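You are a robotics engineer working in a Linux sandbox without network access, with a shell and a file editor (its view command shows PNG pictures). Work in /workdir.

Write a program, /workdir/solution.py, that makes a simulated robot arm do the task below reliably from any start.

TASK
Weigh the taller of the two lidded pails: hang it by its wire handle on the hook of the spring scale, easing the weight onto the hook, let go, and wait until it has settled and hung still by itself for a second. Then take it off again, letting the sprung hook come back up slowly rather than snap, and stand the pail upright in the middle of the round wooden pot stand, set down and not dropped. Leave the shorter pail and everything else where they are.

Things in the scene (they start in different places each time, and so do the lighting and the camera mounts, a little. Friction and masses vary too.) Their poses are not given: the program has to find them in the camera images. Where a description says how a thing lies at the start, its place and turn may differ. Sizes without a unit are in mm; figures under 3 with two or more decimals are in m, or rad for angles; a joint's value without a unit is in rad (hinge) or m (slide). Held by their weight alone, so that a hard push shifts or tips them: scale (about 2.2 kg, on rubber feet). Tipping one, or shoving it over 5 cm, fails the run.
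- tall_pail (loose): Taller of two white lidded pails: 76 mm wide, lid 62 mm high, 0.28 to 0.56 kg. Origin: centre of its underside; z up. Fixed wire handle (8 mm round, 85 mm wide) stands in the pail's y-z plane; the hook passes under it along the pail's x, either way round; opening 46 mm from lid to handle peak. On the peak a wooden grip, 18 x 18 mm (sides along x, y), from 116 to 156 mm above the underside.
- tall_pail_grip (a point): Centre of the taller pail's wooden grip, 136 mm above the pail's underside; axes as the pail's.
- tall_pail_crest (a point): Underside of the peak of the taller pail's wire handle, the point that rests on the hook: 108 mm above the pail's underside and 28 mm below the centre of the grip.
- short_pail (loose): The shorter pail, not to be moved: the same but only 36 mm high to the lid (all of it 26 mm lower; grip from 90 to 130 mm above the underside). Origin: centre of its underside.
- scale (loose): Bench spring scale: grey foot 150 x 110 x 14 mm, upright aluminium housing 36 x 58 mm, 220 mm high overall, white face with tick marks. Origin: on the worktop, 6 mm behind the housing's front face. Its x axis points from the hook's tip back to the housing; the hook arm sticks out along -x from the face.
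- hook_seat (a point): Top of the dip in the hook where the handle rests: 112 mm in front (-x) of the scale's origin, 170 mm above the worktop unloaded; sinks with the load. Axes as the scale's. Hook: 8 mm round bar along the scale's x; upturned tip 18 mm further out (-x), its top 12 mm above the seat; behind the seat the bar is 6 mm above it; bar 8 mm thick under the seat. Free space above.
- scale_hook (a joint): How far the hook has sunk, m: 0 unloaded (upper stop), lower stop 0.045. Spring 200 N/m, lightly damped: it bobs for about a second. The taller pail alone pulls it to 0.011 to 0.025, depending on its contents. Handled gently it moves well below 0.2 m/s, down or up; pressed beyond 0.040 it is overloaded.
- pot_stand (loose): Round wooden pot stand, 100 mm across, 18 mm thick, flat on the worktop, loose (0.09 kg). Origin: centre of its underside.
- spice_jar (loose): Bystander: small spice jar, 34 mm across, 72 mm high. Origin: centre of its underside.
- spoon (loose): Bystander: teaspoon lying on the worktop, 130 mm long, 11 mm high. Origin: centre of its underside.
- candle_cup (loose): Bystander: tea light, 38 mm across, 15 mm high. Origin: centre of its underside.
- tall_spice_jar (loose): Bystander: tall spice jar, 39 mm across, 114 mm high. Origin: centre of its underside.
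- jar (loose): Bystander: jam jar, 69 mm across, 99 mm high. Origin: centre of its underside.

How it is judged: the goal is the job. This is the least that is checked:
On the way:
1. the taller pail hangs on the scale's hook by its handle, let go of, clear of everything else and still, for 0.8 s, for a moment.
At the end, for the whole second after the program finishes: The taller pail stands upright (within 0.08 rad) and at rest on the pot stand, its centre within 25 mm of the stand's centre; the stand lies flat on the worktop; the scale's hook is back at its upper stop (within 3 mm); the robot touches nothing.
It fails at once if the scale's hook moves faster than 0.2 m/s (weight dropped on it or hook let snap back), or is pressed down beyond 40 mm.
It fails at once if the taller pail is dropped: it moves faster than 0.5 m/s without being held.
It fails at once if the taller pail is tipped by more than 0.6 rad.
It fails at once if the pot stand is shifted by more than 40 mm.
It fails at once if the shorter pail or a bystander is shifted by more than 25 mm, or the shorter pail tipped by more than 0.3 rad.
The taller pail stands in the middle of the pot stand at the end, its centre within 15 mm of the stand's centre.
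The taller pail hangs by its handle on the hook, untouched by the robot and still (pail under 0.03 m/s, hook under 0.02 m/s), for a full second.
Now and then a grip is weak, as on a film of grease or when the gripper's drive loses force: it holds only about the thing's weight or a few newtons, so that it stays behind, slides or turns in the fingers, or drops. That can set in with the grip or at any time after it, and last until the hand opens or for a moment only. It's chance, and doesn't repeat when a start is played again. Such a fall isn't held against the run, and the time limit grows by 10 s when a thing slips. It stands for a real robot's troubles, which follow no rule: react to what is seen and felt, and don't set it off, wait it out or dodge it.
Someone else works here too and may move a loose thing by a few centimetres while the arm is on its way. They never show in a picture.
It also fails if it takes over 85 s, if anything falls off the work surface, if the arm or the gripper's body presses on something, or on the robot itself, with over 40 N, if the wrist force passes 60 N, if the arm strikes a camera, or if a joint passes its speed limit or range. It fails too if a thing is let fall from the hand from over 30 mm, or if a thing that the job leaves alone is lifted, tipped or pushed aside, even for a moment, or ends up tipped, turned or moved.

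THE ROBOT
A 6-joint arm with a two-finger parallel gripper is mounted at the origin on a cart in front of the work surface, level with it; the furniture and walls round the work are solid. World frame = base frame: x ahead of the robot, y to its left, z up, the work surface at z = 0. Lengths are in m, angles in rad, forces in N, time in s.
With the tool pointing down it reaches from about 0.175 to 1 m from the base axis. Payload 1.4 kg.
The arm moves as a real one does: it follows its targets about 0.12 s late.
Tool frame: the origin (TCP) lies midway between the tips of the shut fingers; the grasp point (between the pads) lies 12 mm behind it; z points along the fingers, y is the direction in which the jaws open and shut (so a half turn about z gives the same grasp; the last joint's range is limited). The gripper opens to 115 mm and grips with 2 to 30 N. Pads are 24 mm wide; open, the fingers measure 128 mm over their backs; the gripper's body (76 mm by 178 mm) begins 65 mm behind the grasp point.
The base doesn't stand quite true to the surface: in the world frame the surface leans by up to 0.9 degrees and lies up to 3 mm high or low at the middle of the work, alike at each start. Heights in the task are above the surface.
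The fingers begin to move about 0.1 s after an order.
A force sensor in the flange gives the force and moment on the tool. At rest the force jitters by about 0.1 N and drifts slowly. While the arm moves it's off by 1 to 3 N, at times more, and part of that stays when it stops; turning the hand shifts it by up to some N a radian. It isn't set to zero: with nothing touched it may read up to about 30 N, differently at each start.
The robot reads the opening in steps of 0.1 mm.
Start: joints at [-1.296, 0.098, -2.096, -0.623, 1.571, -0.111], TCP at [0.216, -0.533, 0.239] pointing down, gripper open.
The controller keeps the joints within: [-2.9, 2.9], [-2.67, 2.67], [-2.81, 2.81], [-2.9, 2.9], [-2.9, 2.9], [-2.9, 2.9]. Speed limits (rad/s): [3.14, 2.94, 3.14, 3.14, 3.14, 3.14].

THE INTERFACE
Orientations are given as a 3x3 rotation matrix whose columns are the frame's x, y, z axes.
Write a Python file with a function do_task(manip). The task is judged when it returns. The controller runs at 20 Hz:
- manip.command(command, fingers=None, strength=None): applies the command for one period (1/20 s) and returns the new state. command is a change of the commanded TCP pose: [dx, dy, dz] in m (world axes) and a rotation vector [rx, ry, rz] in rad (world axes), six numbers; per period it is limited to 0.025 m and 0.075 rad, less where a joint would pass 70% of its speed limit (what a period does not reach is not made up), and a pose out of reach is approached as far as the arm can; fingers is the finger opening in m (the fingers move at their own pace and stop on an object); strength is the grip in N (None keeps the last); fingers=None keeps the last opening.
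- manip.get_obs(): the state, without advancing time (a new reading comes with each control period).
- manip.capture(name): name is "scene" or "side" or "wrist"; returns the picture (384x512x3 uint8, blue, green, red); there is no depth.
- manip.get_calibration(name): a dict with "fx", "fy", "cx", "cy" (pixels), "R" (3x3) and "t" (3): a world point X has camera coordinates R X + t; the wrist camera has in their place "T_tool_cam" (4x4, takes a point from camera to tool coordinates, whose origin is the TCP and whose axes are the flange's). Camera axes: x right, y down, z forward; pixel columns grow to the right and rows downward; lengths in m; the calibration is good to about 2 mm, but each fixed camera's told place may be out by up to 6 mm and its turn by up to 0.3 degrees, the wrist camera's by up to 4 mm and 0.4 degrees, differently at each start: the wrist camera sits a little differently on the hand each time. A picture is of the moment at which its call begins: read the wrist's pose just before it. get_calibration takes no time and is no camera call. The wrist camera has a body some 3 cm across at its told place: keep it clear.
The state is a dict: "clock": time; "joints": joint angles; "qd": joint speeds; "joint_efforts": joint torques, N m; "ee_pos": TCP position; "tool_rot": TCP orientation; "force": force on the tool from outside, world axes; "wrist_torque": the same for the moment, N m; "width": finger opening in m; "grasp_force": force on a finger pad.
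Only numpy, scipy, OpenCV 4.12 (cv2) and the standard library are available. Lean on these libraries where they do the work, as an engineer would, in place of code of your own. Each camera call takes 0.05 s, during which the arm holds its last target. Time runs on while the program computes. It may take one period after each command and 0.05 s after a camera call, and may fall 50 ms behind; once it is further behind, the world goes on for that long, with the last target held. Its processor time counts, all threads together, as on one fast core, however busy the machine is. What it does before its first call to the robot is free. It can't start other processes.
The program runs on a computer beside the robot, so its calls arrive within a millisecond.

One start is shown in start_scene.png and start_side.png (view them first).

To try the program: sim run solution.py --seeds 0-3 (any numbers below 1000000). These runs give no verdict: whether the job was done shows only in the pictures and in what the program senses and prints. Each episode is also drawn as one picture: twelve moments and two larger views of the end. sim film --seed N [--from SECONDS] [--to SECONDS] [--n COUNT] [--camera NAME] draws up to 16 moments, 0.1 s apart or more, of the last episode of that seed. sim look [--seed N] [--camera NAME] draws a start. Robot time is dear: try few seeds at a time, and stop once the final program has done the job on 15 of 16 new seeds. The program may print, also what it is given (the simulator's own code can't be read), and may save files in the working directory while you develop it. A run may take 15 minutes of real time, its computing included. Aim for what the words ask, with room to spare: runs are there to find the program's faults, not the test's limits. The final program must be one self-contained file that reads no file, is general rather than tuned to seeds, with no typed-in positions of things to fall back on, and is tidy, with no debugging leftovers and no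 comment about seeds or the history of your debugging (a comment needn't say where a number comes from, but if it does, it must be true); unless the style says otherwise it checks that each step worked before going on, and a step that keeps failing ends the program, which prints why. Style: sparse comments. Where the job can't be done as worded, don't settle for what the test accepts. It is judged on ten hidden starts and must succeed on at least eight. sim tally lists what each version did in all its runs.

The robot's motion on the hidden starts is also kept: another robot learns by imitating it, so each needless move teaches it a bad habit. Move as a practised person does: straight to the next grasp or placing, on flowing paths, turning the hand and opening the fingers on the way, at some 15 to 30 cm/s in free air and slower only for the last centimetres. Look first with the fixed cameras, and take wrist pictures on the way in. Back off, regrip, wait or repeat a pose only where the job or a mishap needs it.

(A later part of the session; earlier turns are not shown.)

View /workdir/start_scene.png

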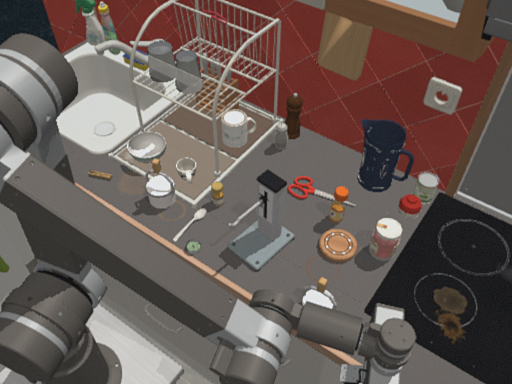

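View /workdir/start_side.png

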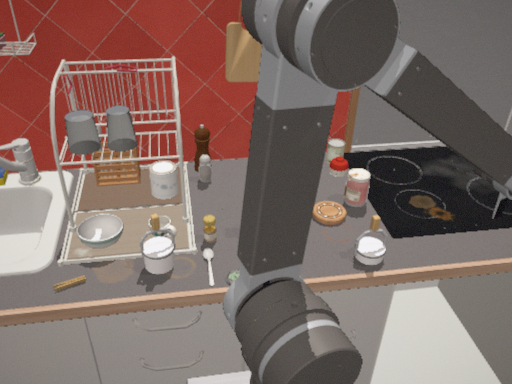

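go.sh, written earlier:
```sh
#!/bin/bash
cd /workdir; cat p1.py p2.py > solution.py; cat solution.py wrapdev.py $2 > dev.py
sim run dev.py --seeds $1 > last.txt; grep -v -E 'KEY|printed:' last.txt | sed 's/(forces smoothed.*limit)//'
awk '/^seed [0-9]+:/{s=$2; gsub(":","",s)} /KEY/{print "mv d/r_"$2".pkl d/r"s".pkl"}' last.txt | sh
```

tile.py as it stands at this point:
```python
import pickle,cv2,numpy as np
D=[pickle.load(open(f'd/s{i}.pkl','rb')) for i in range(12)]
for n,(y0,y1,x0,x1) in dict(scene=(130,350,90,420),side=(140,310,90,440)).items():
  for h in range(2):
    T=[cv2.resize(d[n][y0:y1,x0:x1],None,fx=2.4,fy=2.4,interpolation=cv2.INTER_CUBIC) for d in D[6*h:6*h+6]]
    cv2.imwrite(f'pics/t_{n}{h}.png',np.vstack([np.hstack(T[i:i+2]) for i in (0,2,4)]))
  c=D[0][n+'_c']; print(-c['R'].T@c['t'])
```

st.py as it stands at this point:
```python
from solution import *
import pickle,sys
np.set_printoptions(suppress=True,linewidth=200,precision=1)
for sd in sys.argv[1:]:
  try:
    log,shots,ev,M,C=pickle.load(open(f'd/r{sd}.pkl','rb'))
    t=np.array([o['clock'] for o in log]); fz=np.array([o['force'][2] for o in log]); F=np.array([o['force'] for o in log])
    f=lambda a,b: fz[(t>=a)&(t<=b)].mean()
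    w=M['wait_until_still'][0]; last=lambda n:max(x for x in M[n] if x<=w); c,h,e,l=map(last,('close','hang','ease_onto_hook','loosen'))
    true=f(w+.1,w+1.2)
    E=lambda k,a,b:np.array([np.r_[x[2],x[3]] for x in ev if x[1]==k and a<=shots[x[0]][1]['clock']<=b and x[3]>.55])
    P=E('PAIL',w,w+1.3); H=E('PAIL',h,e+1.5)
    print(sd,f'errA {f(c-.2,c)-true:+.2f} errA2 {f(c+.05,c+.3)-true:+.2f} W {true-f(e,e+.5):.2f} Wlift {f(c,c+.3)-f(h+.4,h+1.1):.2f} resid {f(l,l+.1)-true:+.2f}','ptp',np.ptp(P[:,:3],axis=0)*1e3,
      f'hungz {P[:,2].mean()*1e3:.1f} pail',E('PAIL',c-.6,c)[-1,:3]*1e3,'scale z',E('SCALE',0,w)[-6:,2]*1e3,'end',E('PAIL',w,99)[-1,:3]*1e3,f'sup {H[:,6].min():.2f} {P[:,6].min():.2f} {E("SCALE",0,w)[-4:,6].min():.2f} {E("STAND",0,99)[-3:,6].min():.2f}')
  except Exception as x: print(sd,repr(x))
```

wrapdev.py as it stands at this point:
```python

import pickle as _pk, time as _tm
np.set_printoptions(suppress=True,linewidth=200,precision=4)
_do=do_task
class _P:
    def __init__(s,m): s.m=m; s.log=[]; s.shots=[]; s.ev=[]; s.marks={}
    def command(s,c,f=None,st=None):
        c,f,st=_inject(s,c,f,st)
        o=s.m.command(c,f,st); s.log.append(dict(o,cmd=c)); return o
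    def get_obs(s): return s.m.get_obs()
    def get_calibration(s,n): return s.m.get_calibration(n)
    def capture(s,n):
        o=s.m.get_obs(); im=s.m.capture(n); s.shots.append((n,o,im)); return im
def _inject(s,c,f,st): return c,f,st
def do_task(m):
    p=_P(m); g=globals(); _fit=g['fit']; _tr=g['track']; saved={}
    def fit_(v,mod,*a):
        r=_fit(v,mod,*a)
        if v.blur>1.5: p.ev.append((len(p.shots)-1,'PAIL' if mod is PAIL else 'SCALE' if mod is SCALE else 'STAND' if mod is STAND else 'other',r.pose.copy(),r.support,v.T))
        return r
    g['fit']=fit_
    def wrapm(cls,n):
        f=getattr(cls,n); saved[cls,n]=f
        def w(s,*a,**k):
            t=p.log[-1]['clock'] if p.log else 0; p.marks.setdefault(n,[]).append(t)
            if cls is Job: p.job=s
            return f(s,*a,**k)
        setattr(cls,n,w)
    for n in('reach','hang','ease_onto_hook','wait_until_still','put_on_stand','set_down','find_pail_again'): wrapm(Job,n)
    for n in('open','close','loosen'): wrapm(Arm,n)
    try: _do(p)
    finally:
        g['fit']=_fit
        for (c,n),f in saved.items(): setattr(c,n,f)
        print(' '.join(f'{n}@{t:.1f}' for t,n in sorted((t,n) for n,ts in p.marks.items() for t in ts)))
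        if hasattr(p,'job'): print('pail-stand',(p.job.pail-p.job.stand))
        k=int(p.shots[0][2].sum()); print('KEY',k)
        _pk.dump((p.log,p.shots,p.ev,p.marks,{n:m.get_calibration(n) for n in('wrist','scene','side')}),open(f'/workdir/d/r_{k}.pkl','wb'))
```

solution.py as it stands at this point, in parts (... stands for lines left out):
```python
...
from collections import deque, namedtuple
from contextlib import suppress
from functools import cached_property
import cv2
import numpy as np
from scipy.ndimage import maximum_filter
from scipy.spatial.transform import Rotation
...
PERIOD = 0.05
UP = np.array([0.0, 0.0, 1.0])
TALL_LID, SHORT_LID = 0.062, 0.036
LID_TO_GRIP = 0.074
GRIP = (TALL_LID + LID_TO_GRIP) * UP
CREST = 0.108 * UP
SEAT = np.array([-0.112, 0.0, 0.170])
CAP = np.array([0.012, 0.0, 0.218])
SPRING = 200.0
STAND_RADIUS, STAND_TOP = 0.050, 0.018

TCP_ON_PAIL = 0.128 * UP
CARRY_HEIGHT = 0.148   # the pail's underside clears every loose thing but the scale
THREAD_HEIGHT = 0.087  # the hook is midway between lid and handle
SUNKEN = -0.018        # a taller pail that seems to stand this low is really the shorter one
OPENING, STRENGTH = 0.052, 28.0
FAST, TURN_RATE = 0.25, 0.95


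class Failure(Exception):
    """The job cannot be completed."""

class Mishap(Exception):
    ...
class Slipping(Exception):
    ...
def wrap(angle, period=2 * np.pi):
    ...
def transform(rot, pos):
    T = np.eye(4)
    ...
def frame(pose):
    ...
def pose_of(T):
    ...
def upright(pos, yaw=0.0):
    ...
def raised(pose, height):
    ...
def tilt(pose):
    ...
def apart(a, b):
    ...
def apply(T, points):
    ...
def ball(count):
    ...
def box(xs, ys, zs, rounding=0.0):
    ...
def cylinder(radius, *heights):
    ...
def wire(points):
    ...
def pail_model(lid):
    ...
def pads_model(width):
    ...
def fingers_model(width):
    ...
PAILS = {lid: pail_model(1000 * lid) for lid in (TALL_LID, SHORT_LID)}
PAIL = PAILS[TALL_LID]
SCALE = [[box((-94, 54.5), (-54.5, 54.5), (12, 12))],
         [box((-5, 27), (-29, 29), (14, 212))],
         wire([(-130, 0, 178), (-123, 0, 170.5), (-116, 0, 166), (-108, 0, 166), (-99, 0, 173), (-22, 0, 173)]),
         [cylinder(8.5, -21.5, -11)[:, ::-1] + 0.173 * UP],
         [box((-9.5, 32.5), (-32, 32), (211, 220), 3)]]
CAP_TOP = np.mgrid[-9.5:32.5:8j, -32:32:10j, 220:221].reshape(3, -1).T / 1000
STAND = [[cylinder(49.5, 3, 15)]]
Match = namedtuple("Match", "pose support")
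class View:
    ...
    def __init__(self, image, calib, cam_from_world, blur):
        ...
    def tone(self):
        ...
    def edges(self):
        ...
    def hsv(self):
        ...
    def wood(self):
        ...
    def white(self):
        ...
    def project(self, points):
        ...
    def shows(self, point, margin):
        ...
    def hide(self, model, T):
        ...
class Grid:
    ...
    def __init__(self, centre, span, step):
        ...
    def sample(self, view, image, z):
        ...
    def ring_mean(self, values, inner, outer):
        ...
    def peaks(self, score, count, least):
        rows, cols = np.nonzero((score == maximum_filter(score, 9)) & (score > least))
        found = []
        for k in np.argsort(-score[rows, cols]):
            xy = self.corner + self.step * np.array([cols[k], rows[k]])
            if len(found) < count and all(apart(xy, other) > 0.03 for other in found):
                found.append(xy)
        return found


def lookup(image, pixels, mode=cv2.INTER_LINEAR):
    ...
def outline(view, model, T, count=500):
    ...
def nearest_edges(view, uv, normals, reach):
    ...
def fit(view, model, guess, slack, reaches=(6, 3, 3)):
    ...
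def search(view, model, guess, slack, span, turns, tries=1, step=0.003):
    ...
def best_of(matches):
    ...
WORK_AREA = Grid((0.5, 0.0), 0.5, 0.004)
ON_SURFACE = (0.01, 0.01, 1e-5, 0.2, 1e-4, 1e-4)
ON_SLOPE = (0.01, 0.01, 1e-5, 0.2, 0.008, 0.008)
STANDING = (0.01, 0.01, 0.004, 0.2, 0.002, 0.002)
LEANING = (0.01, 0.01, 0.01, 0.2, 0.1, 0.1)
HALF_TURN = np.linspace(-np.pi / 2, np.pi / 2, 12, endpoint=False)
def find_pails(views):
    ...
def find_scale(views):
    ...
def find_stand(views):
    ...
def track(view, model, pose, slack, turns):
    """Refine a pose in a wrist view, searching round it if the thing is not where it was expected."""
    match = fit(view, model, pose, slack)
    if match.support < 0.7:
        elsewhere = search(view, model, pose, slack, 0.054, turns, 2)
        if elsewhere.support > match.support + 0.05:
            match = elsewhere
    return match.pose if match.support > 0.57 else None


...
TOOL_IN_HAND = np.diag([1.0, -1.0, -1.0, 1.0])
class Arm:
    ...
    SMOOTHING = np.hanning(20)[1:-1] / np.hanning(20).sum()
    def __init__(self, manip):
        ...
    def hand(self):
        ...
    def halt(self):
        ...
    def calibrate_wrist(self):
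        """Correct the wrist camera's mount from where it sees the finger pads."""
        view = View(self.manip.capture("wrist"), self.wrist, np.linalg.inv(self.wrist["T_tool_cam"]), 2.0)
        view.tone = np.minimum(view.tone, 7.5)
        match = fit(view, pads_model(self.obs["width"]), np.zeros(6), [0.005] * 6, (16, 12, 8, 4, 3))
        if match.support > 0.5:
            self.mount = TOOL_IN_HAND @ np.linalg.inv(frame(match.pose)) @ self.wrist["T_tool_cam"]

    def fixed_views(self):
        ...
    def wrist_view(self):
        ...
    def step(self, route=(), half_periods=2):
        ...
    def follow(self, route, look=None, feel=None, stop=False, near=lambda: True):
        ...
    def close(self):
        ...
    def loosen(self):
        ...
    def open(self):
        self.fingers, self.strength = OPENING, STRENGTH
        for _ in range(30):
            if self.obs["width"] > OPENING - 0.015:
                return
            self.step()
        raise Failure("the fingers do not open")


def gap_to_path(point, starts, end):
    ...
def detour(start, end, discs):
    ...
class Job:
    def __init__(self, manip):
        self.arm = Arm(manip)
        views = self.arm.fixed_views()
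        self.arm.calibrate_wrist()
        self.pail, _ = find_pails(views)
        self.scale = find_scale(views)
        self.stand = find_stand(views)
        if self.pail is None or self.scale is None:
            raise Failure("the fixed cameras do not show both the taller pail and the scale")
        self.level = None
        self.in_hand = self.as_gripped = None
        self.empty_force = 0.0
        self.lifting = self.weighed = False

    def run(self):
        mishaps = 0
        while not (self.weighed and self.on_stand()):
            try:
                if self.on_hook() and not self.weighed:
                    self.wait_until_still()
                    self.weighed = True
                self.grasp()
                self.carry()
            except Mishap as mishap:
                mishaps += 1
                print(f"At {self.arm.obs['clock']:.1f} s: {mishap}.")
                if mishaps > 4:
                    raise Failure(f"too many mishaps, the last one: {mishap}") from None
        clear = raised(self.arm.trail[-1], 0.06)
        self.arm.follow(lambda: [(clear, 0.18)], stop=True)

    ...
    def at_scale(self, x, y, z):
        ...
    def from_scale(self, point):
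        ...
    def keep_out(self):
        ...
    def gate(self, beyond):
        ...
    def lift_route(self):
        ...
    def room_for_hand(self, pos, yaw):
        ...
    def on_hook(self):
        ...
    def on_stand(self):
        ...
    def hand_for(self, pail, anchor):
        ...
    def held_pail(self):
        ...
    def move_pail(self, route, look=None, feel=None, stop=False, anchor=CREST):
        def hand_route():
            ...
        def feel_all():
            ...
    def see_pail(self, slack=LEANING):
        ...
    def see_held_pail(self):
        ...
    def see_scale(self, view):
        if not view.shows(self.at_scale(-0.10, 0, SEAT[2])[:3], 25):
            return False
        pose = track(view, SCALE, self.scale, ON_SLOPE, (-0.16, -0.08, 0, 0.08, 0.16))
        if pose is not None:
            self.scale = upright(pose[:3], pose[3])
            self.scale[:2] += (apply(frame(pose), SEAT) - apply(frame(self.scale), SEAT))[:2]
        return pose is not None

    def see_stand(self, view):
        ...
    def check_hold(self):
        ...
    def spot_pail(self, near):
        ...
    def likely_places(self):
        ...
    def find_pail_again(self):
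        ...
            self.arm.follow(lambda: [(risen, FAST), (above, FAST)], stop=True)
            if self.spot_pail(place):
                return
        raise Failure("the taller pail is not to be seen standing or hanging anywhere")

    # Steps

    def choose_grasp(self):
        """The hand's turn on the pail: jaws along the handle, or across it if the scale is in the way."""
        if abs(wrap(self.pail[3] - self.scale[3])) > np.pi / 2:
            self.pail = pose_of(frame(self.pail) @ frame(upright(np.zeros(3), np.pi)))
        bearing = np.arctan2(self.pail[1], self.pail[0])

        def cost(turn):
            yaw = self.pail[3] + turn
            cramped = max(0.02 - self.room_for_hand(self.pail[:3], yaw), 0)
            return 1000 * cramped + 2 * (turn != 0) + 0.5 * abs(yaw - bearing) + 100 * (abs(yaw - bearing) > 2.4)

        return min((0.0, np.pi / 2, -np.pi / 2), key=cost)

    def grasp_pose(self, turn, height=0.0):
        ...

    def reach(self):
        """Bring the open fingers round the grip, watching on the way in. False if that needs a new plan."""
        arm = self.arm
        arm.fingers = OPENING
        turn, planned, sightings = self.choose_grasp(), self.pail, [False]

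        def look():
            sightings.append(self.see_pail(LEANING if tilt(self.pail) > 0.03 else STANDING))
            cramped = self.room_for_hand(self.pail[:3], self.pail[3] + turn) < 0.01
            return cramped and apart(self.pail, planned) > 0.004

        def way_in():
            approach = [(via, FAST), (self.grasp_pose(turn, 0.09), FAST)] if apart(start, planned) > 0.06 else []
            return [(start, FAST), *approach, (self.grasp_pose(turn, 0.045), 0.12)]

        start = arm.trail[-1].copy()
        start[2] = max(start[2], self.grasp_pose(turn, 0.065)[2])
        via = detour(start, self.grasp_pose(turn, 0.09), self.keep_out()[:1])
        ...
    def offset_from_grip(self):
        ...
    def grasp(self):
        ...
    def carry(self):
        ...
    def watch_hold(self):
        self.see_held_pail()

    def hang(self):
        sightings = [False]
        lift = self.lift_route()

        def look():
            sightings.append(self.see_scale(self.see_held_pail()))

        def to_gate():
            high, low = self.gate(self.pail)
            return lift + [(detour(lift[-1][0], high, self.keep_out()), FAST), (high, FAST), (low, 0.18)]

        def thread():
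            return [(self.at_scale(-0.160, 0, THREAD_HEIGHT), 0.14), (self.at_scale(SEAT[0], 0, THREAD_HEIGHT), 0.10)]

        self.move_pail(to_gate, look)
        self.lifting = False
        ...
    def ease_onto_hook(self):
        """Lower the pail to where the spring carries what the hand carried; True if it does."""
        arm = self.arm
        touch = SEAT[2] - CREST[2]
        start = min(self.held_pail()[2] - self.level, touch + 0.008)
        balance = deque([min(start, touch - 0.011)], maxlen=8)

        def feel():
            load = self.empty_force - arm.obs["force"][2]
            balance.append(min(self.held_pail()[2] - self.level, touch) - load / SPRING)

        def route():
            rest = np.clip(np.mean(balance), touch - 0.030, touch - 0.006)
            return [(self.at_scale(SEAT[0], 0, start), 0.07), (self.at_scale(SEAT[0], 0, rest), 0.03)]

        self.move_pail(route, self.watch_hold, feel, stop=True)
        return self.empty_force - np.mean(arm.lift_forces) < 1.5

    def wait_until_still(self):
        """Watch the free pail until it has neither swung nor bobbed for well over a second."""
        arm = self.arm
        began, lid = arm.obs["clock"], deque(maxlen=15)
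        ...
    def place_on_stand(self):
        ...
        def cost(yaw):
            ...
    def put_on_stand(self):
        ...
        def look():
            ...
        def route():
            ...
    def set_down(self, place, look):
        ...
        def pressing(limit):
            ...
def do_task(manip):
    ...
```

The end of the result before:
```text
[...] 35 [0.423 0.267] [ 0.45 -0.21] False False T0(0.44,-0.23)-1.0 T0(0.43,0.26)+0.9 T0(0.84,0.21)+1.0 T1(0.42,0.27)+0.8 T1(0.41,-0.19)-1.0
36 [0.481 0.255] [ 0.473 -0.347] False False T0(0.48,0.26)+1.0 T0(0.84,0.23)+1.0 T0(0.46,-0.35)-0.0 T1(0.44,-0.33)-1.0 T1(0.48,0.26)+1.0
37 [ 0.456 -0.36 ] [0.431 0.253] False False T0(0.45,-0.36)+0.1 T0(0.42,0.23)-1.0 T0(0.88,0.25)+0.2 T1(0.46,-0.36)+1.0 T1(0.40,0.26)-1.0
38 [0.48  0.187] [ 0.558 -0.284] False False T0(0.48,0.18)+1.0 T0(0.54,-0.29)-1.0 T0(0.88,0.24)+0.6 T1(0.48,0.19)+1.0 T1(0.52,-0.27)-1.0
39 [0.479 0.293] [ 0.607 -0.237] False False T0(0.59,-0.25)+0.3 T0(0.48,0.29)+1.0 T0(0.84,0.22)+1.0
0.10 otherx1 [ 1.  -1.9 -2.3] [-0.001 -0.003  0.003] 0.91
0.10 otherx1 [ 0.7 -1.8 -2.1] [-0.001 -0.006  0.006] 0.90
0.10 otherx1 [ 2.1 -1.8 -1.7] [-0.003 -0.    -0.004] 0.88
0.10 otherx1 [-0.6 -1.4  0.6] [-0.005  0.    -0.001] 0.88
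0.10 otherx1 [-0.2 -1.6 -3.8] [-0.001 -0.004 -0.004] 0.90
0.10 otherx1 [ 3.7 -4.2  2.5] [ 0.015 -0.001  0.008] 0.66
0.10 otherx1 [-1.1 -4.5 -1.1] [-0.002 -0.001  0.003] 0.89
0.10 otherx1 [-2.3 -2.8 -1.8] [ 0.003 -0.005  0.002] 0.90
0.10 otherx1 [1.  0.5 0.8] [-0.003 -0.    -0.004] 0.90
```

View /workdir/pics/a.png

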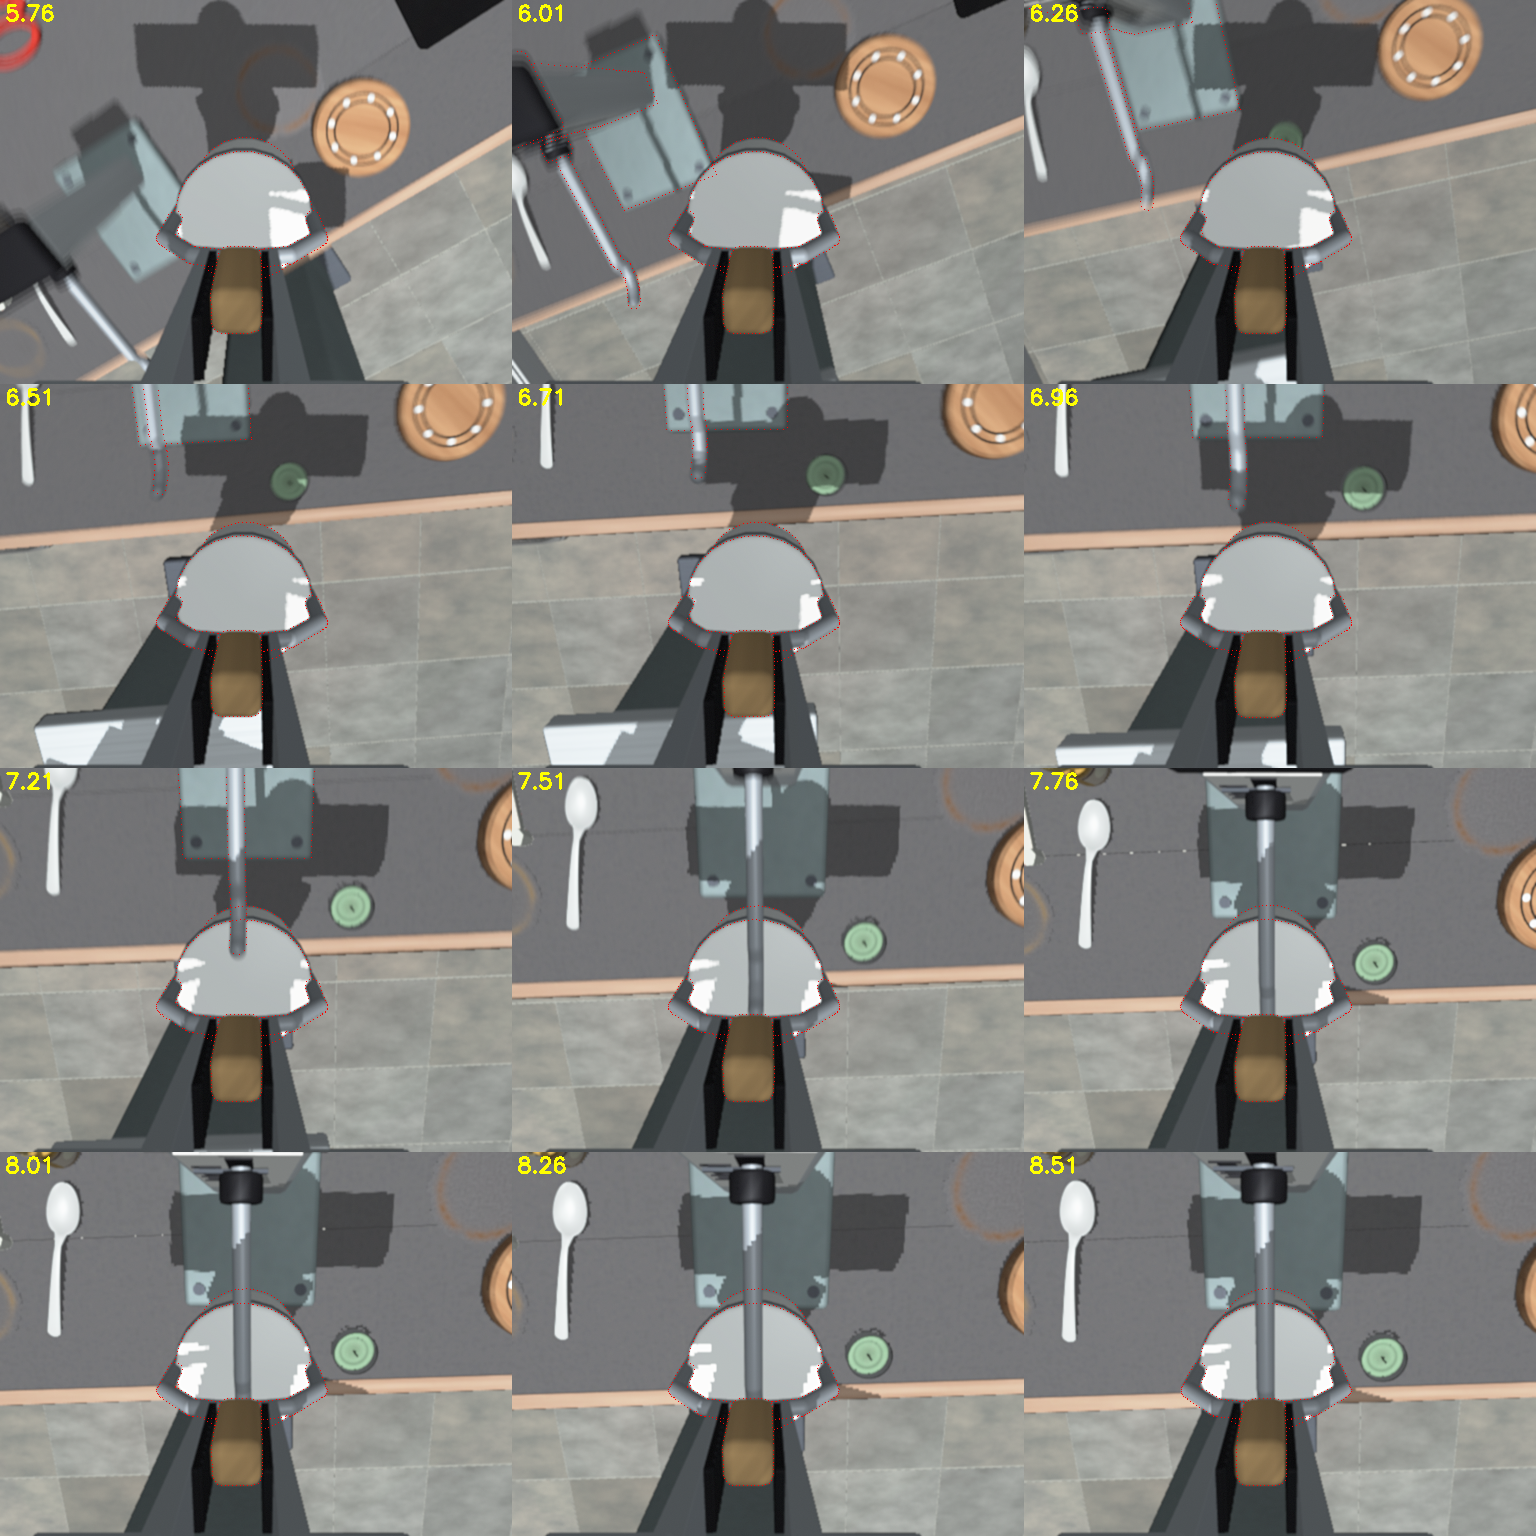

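```bash
cd /workdir; python3 - <<'E'
s=open('p1.py').read()
s=s.replace("if len(found) < count and all(","if len(found) < count and np.hypot(*xy) < REACH and all(")
s=s.replace("OPENING, STR","REACH = 0.8            # things are sought within this distance of the base\nOPENING, STR")
open('p1.py','w').write(s)
s=open('p2.py').read()
s=s.replace('''        match = fit(view, pads_model(self.obs["width"]), np.zeros(6), [0.005] * 6, (16, 12, 8, 4, 3))
        if match.support > 0.5:''','''        pads, slack = pads_model(self.obs["width"]), [0.005] * 6
        match = best_of([search(view, pads, upright(z * UP), slack, 0.008, (0,), 1, 0.001) for z in (-0.003, 0, 0.003)])
        if match.support > 0.6:''')
s=s.replace('''        self.move_pail(route, self.watch_hold, feel, stop=True)
''','''        def look():
            view = self.see_held_pail()
            if self.held_pail()[2] - self.level > touch + 0.006:
                self.see_scale(view)

        self.move_pail(route, look, feel, stop=True)
''')
s=s.replace('''        views = self.arm.fixed_views()
        self.arm.calibrate_wrist()
        self.pail, _ = find_pails(views)
        self.scale = find_scale(views)
        self.stand = find_stand(views)
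        if self.pail is None or self.scale is None:
            raise Failure("the fixed cameras do not show both the taller pail and the scale")
        self.level = None
''','''        self.pail = self.scale = self.stand = self.level = None
''')
s=s.replace('''        mishaps = 0
''','''        self.survey()
        mishaps = 0
''')
s=s.replace('''    def choose_grasp(self):''','''    def survey(self):
        """Find things with the fixed cameras, swinging towards the work if the arm hides one."""
        arm = self.arm
        arm.calibrate_wrist()
        for swing in (0.0, 0.5, 0.5):
            if swing:
                aside = raised(pose_of(frame(upright(np.zeros(3), swing)) @ arm.hand()), 0.03)
                arm.follow(lambda: [(aside, FAST)], stop=True)
            views = arm.fixed_views()
            self.pail, self.stand = find_pails(views)[0], find_stand(views)
            if self.scale is None:
                self.scale = find_scale(views)
            if self.pail is not None and self.scale is not None:
                return
        raise Failure("the fixed cameras do not show both the taller pail and the scale")

    def choose_grasp(self):''')
open('p2.py','w').write(s)
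E
cat p1.py p2.py > solution.py
cat > t2.py <<'E'
from solution import *
import solution,pickle,time
np.set_printoptions(suppress=True,linewidth=200,precision=1)
class M:
    def __init__(s,d): s.d=d
    def get_obs(s): return s.d['obs']
    def capture(s,n): return s.d[n]
    def get_calibration(s,n): return s.d[n+'_c']
ob=solution.best_of; L=[]
def b(m): r=ob(m); L.append(r); return r
solution.best_of=b; R=[]
for i in range(40):
    Arm(M(pickle.load(open(f'd/s{i}.pkl','rb')))).calibrate_wrist(); R.append(np.r_[L[-1].pose*1e3,L[-1].support*100])
R=np.array(R); print(R.mean(0),R.std(0),R.min(0),R.max(0),sep='\n')
rng=np.random.default_rng(0); res={k:[] for k in('PAIL','SCALE','STAND')}; tt=[]
for sd in (20,21,22,23,25,26,27):
    log,shots,ev,Mk,C=pickle.load(open(f'd/r{sd}.pkl','rb'))
    for i,s in enumerate(shots):
        E={}
        for e in ev:
            if e[0]==i and (e[1] not in E or e[3]>E[e[1]][3]): E[e[1]]=e
        for k,sl,tu in(('PAIL',STANDING,(-.3,0,.3)),('SCALE',ON_SLOPE,(-.16,-.08,0,.08,.16)),('STAND',ON_SURFACE,(0,))):
            if k not in E or (k=='PAIL' and s[1]['clock']>Mk['close'][0]-.7): continue
            for _ in range(3):
                v=View(s[2],C['wrist'],E[k][4],2.4); v.hide(fingers_model(s[1]['width']),transform(s[1]['tool_rot'],s[1]['ee_pos']))
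                if k!='PAIL': v.hide(PAIL,frame(E['PAIL'][2]))
                a=rng.uniform(0,7); g=upright(E[k][2][:3]+rng.uniform(.015,.04)*np.r_[np.cos(a),np.sin(a),0],E[k][2][3]+rng.uniform(-1,1)*tu[0]*.8)
                t=time.process_time(); p=track(v,globals()[k],g,sl,tu); tt.append(time.process_time()-t)
                res[k].append(-1 if p is None else apart(p,E[k][2]))
                if p is not None and res[k][-1]>.006: print(sd,k,round(s[1]['clock'],2),round(res[k][-1],3),round(E[k][3],2),round(fit(v,globals()[k],p,sl).support,2))
for k,r in res.items(): r=np.array(r); print(k,len(r),'none',(r<0).sum(),'wrong',(r>.006).sum())
print(np.mean(tt),np.max(tt))
E
OMP_NUM_THREADS=1 python3 t2.py
```

```text
[ 0.3 -2.1 -1.  -1.  -1.9  0.  88.4]
[1.8 1.5 1.7 2.7 2.1 3.1 2.2]
[-2.4 -5.6 -3.8 -6.4 -6.  -6.5 83.6]
[ 4.4  1.   2.3  4.5  2.4  6.2 91.8]
20 SCALE 7.83 0.017 0.86 0.73
20 SCALE 7.83 0.017 0.86 0.73
22 SCALE 6.1 0.013 0.87 0.78
PAIL 117 none 6 wrong 0
SCALE 126 none 12 wrong 3
STAND 153 none 10 wrong 0
0.025229205340909094 0.04967747599999939
```

```bash
cd /workdir; python3 - <<'E'
s=open('p2.py').read()
s=s.replace("    if match.support < 0.7:\n        elsewhere","    if turns and match.support < 0.7:\n        elsewhere")
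s=s.replace('''        pose = track(view, SCALE, self.scale, ON_SLOPE, (-0.16, -0.08, 0, 0.08, 0.16))''','''        tip_in_sight = self.from_scale(self.held_pail())[0] < -0.17 or apart(self.held_pail(), self.at_scale(*SEAT)) > 0.06
        pose = track(view, SCALE, self.scale, ON_SLOPE, (-0.16, -0.08, 0, 0.08, 0.16) if tip_in_sight else ())''').replace('self.from_scale(self.held_pail())[0] < -0.17 or apart','apart')
s=s.replace("searching round it if the thing is not where it was expected","searching round it (given turns to try) if the thing is not there")
open('p2.py','w').write(s)
E
cat > inj.py <<'E'
_CASES={60641201:('hang',0.25,'drop'),59713004:('hang',1.7,'drop'),58304430:('put_on_stand',0.9,'drop'),54928803:('hang',0.0,'weak'),59204139:('put_on_stand',0.0,'weak'),62091382:('put_on_stand',2.5,'drop'),58988141:('hang',1.3,'slide'),62385534:('hang',2.75,'drop')}
def _inject(s,c,f,st):
    k=[int(x[2].sum()) for x in s.shots[:3] if x[0]=='scene'][0] if not hasattr(s,'k') else s.k
    s.k=k; ph,dt,kind=_CASES[k]
    if ph not in s.marks or getattr(s,'over',0): return c,f,st
    t=s.log[-1]['clock']-s.marks[ph][0]-dt
    if t<0: return c,f,st
    if f>0.03: s.over=1; return c,f,st
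    if kind=='drop' and t<0.22: return c,0.022,st
    if kind=='weak': return c,f,2.0
    if kind=='slide': return c,max(f,0.0179),2.0
    return c,f,st
E
sed -i "s/k=int(p.shots\[0\]\[2\].sum())/k=int(p.shots[1][2].sum())/" wrapdev.py
./go.sh 0,1,2,3,4,6,7,8 inj.py
```

```text
seed 0: stopped at 0.40 s: the program stopped with an error, or used up its computing time (0.4 s, 0.25 s of it while the program computed)
  peaks : {'wrist_N': 0.02, 'joint_speed': 0.0}
    Traceback (most recent call last):
      File "/workdir/dev.py", line 985, in do_task
        try: _do(p)
             ~~~^^^
      File "/workdir/dev.py", line 951, in do_task
        Job(manip).run()
        ~~~~~~~~~~~~~~^^
      File "/workdir/dev.py", line 545, in run
        self.grasp()
        ~~~~~~~~~~^^
      File "/workdir/dev.py", line 772, in grasp
        if not any(self.reach() for _ in range(5)):
               ~~~^^^^^^^^^^^^^^^^^^^^^^^^^^^^^^^^
      File "/workdir/dev.py", line 772, in <genexpr>
        if not any(self.reach() for _ in range(5)):
                   ~~~~~~~~~~^^
      File "/workdir/dev.py", line 981, in w
        return f(s,*a,**k)
      File "/workdir/dev.py", line 749, in reach
        if arm.follow(way_in, look, near=lambda: apart(arm.obs["ee_pos"], self.pail) < 0.22):
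           ~~~~~~~~~~^^^^^^^^^^^^^^^^^^^^^^^^^^^^^^^^^^^^^^^^^^^^^^^^^^^^^^^^^^^^^^^^^^^^^^^
      File "/workdir/dev.py", line 473, in follow
        passed += self.step(waypoints[passed:], 3 if phase >= 2 else 2)
                  ~~~~~~~~~^^^^^^^^^^^^^^^^^^^^^^^^^^^^^^^^^^^^^^^^^^^^
      File "/workdir/dev.py", line 460, in step
        self.obs = self.manip.command(np.r_[target[:3, 3] - self.target[:3, 3], turn], self.fingers, self.strength)
                   ~~~~~~~~~~~~~~~~~~^^^^^^^^^^^^^^^^^^^^^^^^^^^^^^^^^^^^^^^^^^^^^^^^^^^^^^^^^^^^^^^^^^^^^^^^^^^^^^
      File "/workdir/dev.py", line 962, in command
        c,f,st=_inject(s,c,f,st)
               ~~~~~~~^^^^^^^^^^
      File "/workdir/dev.py", line 996, in _inject
        s.k=k; ph,dt,kind=_CASES[k]
                          ~~~~~~^^^
    KeyError: 60641637
    reach@0.0
    pail-stand [ 0.0387  0.106  -0.      1.0529  0.      0.    ]
seed 1: stopped at 0.64 s: the program stopped with an error, or used up its computing time (0.64 s, 0.49 s of it while the program computed)
  peaks : {'wrist_N': 0.02, 'joint_speed': 0.0}
    Traceback (most recent call last):
      File "/workdir/dev.py", line 985, in do_task
        try: _do(p)
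             ~~~^^^
      File "/workdir/dev.py", line 951, in do_task
        Job(manip).run()
        ~~~~~~~~~~~~~~^^
      File "/workdir/dev.py", line 545, in run
        self.grasp()
        ~~~~~~~~~~^^
      File "/workdir/dev.py", line 772, in grasp
        if not any(self.reach() for _ in range(5)):
               ~~~^^^^^^^^^^^^^^^^^^^^^^^^^^^^^^^^
      File "/workdir/dev.py", line 772, in <genexpr>
        if not any(self.reach() for _ in range(5)):
                   ~~~~~~~~~~^^
      File "/workdir/dev.py", line 981, in w
        return f(s,*a,**k)
      File "/workdir/dev.py", line 749, in reach
        if arm.follow(way_in, look, near=lambda: apart(arm.obs["ee_pos"], self.pail) < 0.22):
           ~~~~~~~~~~^^^^^^^^^^^^^^^^^^^^^^^^^^^^^^^^^^^^^^^^^^^^^^^^^^^^^^^^^^^^^^^^^^^^^^^
      File "/workdir/dev.py", line 473, in follow
        passed += self.step(waypoints[passed:], 3 if phase >= 2 else 2)
                  ~~~~~~~~~^^^^^^^^^^^^^^^^^^^^^^^^^^^^^^^^^^^^^^^^^^^^
      File "/workdir/dev.py", line 460, in step
        self.obs = self.manip.command(np.r_[target[:3, 3] - self.target[:3, 3], turn], self.fingers, self.strength)
                   ~~~~~~~~~~~~~~~~~~^^^^^^^^^^^^^^^^^^^^^^^^^^^^^^^^^^^^^^^^^^^^^^^^^^^^^^^^^^^^^^^^^^^^^^^^^^^^^^
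      File "/workdir/dev.py", line 962, in command
        c,f,st=_inject(s,c,f,st)
               ~~~~~~~^^^^^^^^^^
      File "/workdir/dev.py", line 996, in _inject
        s.k=k; ph,dt,kind=_CASES[k]
                          ~~~~~~^^^
    KeyError: 59714332
    reach@0.0
    pail-stand [-0.0361  0.5526 -0.      0.9416  0.      0.    ]
seed 2: stopped at 0.38 s: the program stopped with an error, or used up its computing time (0.38 s, 0.23 s of it while the program computed)
  peaks : {'wrist_N': 0.02, 'joint_speed': 0.0}
    Traceback (most recent call last):
      File "/workdir/dev.py", line 985, in do_task
        try: _do(p)
             ~~~^^^
      File "/workdir/dev.py", line 951, in do_task
        Job(manip).run()
        ~~~~~~~~~~~~~~^^
      File "/workdir/dev.py", line 545, in run
        self.grasp()
        ~~~~~~~~~~^^
      File "/workdir/dev.py", line 772, in grasp
        if not any(self.reach() for _ in range(5)):
               ~~~^^^^^^^^^^^^^^^^^^^^^^^^^^^^^^^^
      File "/workdir/dev.py", line 772, in <genexpr>
        if not any(self.reach() for _ in range(5)):
                   ~~~~~~~~~~^^
      File "/workdir/dev.py", line 981, in w
        return f(s,*a,**k)
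      File "/workdir/dev.py", line 749, in reach
        if arm.follow(way_in, look, near=lambda: apart(arm.obs["ee_pos"], self.pail) < 0.22):
           ~~~~~~~~~~^^^^^^^^^^^^^^^^^^^^^^^^^^^^^^^^^^^^^^^^^^^^^^^^^^^^^^^^^^^^^^^^^^^^^^^
      File "/workdir/dev.py", line 473, in follow
        passed += self.step(waypoints[passed:], 3 if phase >= 2 else 2)
                  ~~~~~~~~~^^^^^^^^^^^^^^^^^^^^^^^^^^^^^^^^^^^^^^^^^^^^
      File "/workdir/dev.py", line 460, in step
        self.obs = self.manip.command(np.r_[target[:3, 3] - self.target[:3, 3], turn], self.fingers, self.strength)
                   ~~~~~~~~~~~~~~~~~~^^^^^^^^^^^^^^^^^^^^^^^^^^^^^^^^^^^^^^^^^^^^^^^^^^^^^^^^^^^^^^^^^^^^^^^^^^^^^^
      File "/workdir/dev.py", line 962, in command
        c,f,st=_inject(s,c,f,st)
               ~~~~~~~^^^^^^^^^^
      File "/workdir/dev.py", line 996, in _inject
        s.k=k; ph,dt,kind=_CASES[k]
                          ~~~~~~^^^
    KeyError: 58304006
    reach@0.0
    pail-stand [ 0.0131 -0.602   0.     -0.3486  0.      0.    ]
seed 3: stopped at 0.39 s: the program stopped with an error, or used up its computing time (0.39 s, 0.24 s of it while the program computed)
  peaks : {'wrist_N': 0.02, 'joint_speed': 0.0}
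    Traceback (most recent call last):
      File "/workdir/dev.py", line 985, in do_task
        try: _do(p)
             ~~~^^^
      File "/workdir/dev.py", line 951, in do_task
        Job(manip).run()
        ~~~~~~~~~~~~~~^^
      File "/workdir/dev.py", line 545, in run
        self.grasp()
        ~~~~~~~~~~^^
      File "/workdir/dev.py", line 772, in grasp
        if not any(self.reach() for _ in range(5)):
               ~~~^^^^^^^^^^^^^^^^^^^^^^^^^^^^^^^^
      File "/workdir/dev.py", line 772, in <genexpr>
        if not any(self.reach() for _ in range(5)):
                   ~~~~~~~~~~^^
      File "/workdir/dev.py", line 981, in w
        return f(s,*a,**k)
      File "/workdir/dev.py", line 749, in reach
        if arm.follow(way_in, look, near=lambda: apart(arm.obs["ee_pos"], self.pail) < 0.22):
           ~~~~~~~~~~^^^^^^^^^^^^^^^^^^^^^^^^^^^^^^^^^^^^^^^^^^^^^^^^^^^^^^^^^^^^^^^^^^^^^^^
      File "/workdir/dev.py", line 473, in follow
        passed += self.step(waypoints[passed:], 3 if phase >= 2 else 2)
                  ~~~~~~~~~^^^^^^^^^^^^^^^^^^^^^^^^^^^^^^^^^^^^^^^^^^^^
      File "/workdir/dev.py", line 460, in step
        self.obs = self.manip.command(np.r_[target[:3, 3] - self.target[:3, 3], turn], self.fingers, self.strength)
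                   ~~~~~~~~~~~~~~~~~~^^^^^^^^^^^^^^^^^^^^^^^^^^^^^^^^^^^^^^^^^^^^^^^^^^^^^^^^^^^^^^^^^^^^^^^^^^^^^^
      File "/workdir/dev.py", line 962, in command
        c,f,st=_inject(s,c,f,st)
               ~~~~~~~^^^^^^^^^^
      File "/workdir/dev.py", line 996, in _inject
        s.k=k; ph,dt,kind=_CASES[k]
                          ~~~~~~^^^
    KeyError: 54927364
    reach@0.0
    pail-stand [ 0.2279 -0.3481 -0.      0.7588  0.      0.    ]
seed 4: stopped at 0.64 s: the program stopped with an error, or used up its computing time (0.64 s, 0.49 s of it while the program computed)
  peaks : {'wrist_N': 0.02, 'joint_speed': 0.0}
    Traceback (most recent call last):
      File "/workdir/dev.py", line 985, in do_task
        try: _do(p)
             ~~~^^^
      File "/workdir/dev.py", line 951, in do_task
        Job(manip).run()
        ~~~~~~~~~~~~~~^^
      File "/workdir/dev.py", line 545, in run
        self.grasp()
        ~~~~~~~~~~^^
      File "/workdir/dev.py", line 772, in grasp
        if not any(self.reach() for _ in range(5)):
               ~~~^^^^^^^^^^^^^^^^^^^^^^^^^^^^^^^^
      File "/workdir/dev.py", line 772, in <genexpr>
        if not any(self.reach() for _ in range(5)):
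                   ~~~~~~~~~~^^
      File "/workdir/dev.py", line 981, in w
        return f(s,*a,**k)
      File "/workdir/dev.py", line 749, in reach
        if arm.follow(way_in, look, near=lambda: apart(arm.obs["ee_pos"], self.pail) < 0.22):
           ~~~~~~~~~~^^^^^^^^^^^^^^^^^^^^^^^^^^^^^^^^^^^^^^^^^^^^^^^^^^^^^^^^^^^^^^^^^^^^^^^
      File "/workdir/dev.py", line 473, in follow
        passed += self.step(waypoints[passed:], 3 if phase >= 2 else 2)
                  ~~~~~~~~~^^^^^^^^^^^^^^^^^^^^^^^^^^^^^^^^^^^^^^^^^^^^
      File "/workdir/dev.py", line 460, in step
        self.obs = self.manip.command(np.r_[target[:3, 3] - self.target[:3, 3], turn], self.fingers, self.strength)
                   ~~~~~~~~~~~~~~~~~~^^^^^^^^^^^^^^^^^^^^^^^^^^^^^^^^^^^^^^^^^^^^^^^^^^^^^^^^^^^^^^^^^^^^^^^^^^^^^^
      File "/workdir/dev.py", line 962, in command
        c,f,st=_inject(s,c,f,st)
               ~~~~~~~^^^^^^^^^^
      File "/workdir/dev.py", line 996, in _inject
        s.k=k; ph,dt,kind=_CASES[k]
                          ~~~~~~^^^
    KeyError: 59206082
    reach@0.0
    pail-stand [-0.0667  0.4131  0.     -0.0501  0.      0.    ]
seed 6: stopped at 0.45 s: the program stopped with an error, or used up its computing time (0.45 s, 0.3 s of it while the program computed)
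  peaks : {'wrist_N': 0.02, 'joint_speed': 0.0}
    Traceback (most recent call last):
      File "/workdir/dev.py", line 985, in do_task
        try: _do(p)
             ~~~^^^
      File "/workdir/dev.py", line 951, in do_task
        Job(manip).run()
        ~~~~~~~~~~~~~~^^
      File "/workdir/dev.py", line 545, in run
        self.grasp()
        ~~~~~~~~~~^^
      File "/workdir/dev.py", line 772, in grasp
        if not any(self.reach() for _ in range(5)):
               ~~~^^^^^^^^^^^^^^^^^^^^^^^^^^^^^^^^
      File "/workdir/dev.py", line 772, in <genexpr>
        if not any(self.reach() for _ in range(5)):
                   ~~~~~~~~~~^^
      File "/workdir/dev.py", line 981, in w
        return f(s,*a,**k)
      File "/workdir/dev.py", line 749, in reach
        if arm.follow(way_in, look, near=lambda: apart(arm.obs["ee_pos"], self.pail) < 0.22):
           ~~~~~~~~~~^^^^^^^^^^^^^^^^^^^^^^^^^^^^^^^^^^^^^^^^^^^^^^^^^^^^^^^^^^^^^^^^^^^^^^^
      File "/workdir/dev.py", line 473, in follow
        passed += self.step(waypoints[passed:], 3 if phase >= 2 else 2)
                  ~~~~~~~~~^^^^^^^^^^^^^^^^^^^^^^^^^^^^^^^^^^^^^^^^^^^^
      File "/workdir/dev.py", line 460, in step
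        self.obs = self.manip.command(np.r_[target[:3, 3] - self.target[:3, 3], turn], self.fingers, self.strength)
                   ~~~~~~~~~~~~~~~~~~^^^^^^^^^^^^^^^^^^^^^^^^^^^^^^^^^^^^^^^^^^^^^^^^^^^^^^^^^^^^^^^^^^^^^^^^^^^^^^
      File "/workdir/dev.py", line 962, in command
        c,f,st=_inject(s,c,f,st)
               ~~~~~~~^^^^^^^^^^
      File "/workdir/dev.py", line 996, in _inject
        s.k=k; ph,dt,kind=_CASES[k]
                          ~~~~~~^^^
    KeyError: 62092598
    reach@0.0
    pail-stand [-0.0178  0.4825 -0.     -0.3242  0.      0.    ]
seed 7: stopped at 0.57 s: the program stopped with an error, or used up its computing time (0.57 s, 0.42 s of it while the program computed)
  peaks : {'wrist_N': 0.02, 'joint_speed': 0.0}
    Traceback (most recent call last):
      File "/workdir/dev.py", line 985, in do_task
        try: _do(p)
             ~~~^^^
      File "/workdir/dev.py", line 951, in do_task
        Job(manip).run()
        ~~~~~~~~~~~~~~^^
      File "/workdir/dev.py", line 545, in run
        self.grasp()
        ~~~~~~~~~~^^
      File "/workdir/dev.py", line 772, in grasp
        if not any(self.reach() for _ in range(5)):
               ~~~^^^^^^^^^^^^^^^^^^^^^^^^^^^^^^^^
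      File "/workdir/dev.py", line 772, in <genexpr>
        if not any(self.reach() for _ in range(5)):
                   ~~~~~~~~~~^^
      File "/workdir/dev.py", line 981, in w
        return f(s,*a,**k)
      File "/workdir/dev.py", line 749, in reach
        if arm.follow(way_in, look, near=lambda: apart(arm.obs["ee_pos"], self.pail) < 0.22):
           ~~~~~~~~~~^^^^^^^^^^^^^^^^^^^^^^^^^^^^^^^^^^^^^^^^^^^^^^^^^^^^^^^^^^^^^^^^^^^^^^^
      File "/workdir/dev.py", line 473, in follow
        passed += self.step(waypoints[passed:], 3 if phase >= 2 else 2)
                  ~~~~~~~~~^^^^^^^^^^^^^^^^^^^^^^^^^^^^^^^^^^^^^^^^^^^^
      File "/workdir/dev.py", line 460, in step
        self.obs = self.manip.command(np.r_[target[:3, 3] - self.target[:3, 3], turn], self.fingers, self.strength)
                   ~~~~~~~~~~~~~~~~~~^^^^^^^^^^^^^^^^^^^^^^^^^^^^^^^^^^^^^^^^^^^^^^^^^^^^^^^^^^^^^^^^^^^^^^^^^^^^^^
      File "/workdir/dev.py", line 962, in command
        c,f,st=_inject(s,c,f,st)
               ~~~~~~~^^^^^^^^^^
      File "/workdir/dev.py", line 996, in _inject
        s.k=k; ph,dt,kind=_CASES[k]
                          ~~~~~~^^^
    KeyError: 58989749
    reach@0.0
    pail-stand [ 0.1245 -0.6253  0.     -0.4551  0.      0.    ]
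seed 8: stopped at 0.61 s: the program stopped with an error, or used up its computing time (0.61 s, 0.46 s of it while the program computed)
  peaks : {'wrist_N': 0.02, 'joint_speed': 0.0}
    Traceback (most recent call last):
      File "/workdir/dev.py", line 985, in do_task
        try: _do(p)
             ~~~^^^
      File "/workdir/dev.py", line 951, in do_task
        Job(manip).run()
        ~~~~~~~~~~~~~~^^
      File "/workdir/dev.py", line 545, in run
        self.grasp()
        ~~~~~~~~~~^^
      File "/workdir/dev.py", line 772, in grasp
        if not any(self.reach() for _ in range(5)):
               ~~~^^^^^^^^^^^^^^^^^^^^^^^^^^^^^^^^
      File "/workdir/dev.py", line 772, in <genexpr>
        if not any(self.reach() for _ in range(5)):
                   ~~~~~~~~~~^^
      File "/workdir/dev.py", line 981, in w
        return f(s,*a,**k)
      File "/workdir/dev.py", line 749, in reach
        if arm.follow(way_in, look, near=lambda: apart(arm.obs["ee_pos"], self.pail) < 0.22):
           ~~~~~~~~~~^^^^^^^^^^^^^^^^^^^^^^^^^^^^^^^^^^^^^^^^^^^^^^^^^^^^^^^^^^^^^^^^^^^^^^^
      File "/workdir/dev.py", line 473, in follow
        passed += self.step(waypoints[passed:], 3 if phase >= 2 else 2)
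                  ~~~~~~~~~^^^^^^^^^^^^^^^^^^^^^^^^^^^^^^^^^^^^^^^^^^^^
      File "/workdir/dev.py", line 460, in step
        self.obs = self.manip.command(np.r_[target[:3, 3] - self.target[:3, 3], turn], self.fingers, self.strength)
                   ~~~~~~~~~~~~~~~~~~^^^^^^^^^^^^^^^^^^^^^^^^^^^^^^^^^^^^^^^^^^^^^^^^^^^^^^^^^^^^^^^^^^^^^^^^^^^^^^
      File "/workdir/dev.py", line 962, in command
        c,f,st=_inject(s,c,f,st)
               ~~~~~~~^^^^^^^^^^
      File "/workdir/dev.py", line 996, in _inject
        s.k=k; ph,dt,kind=_CASES[k]
                          ~~~~~~^^^
    KeyError: 62383897
    reach@0.0
    pail-stand [ 0.0009  0.4979 -0.     -0.8229  0.      0.    ]
8 run
```

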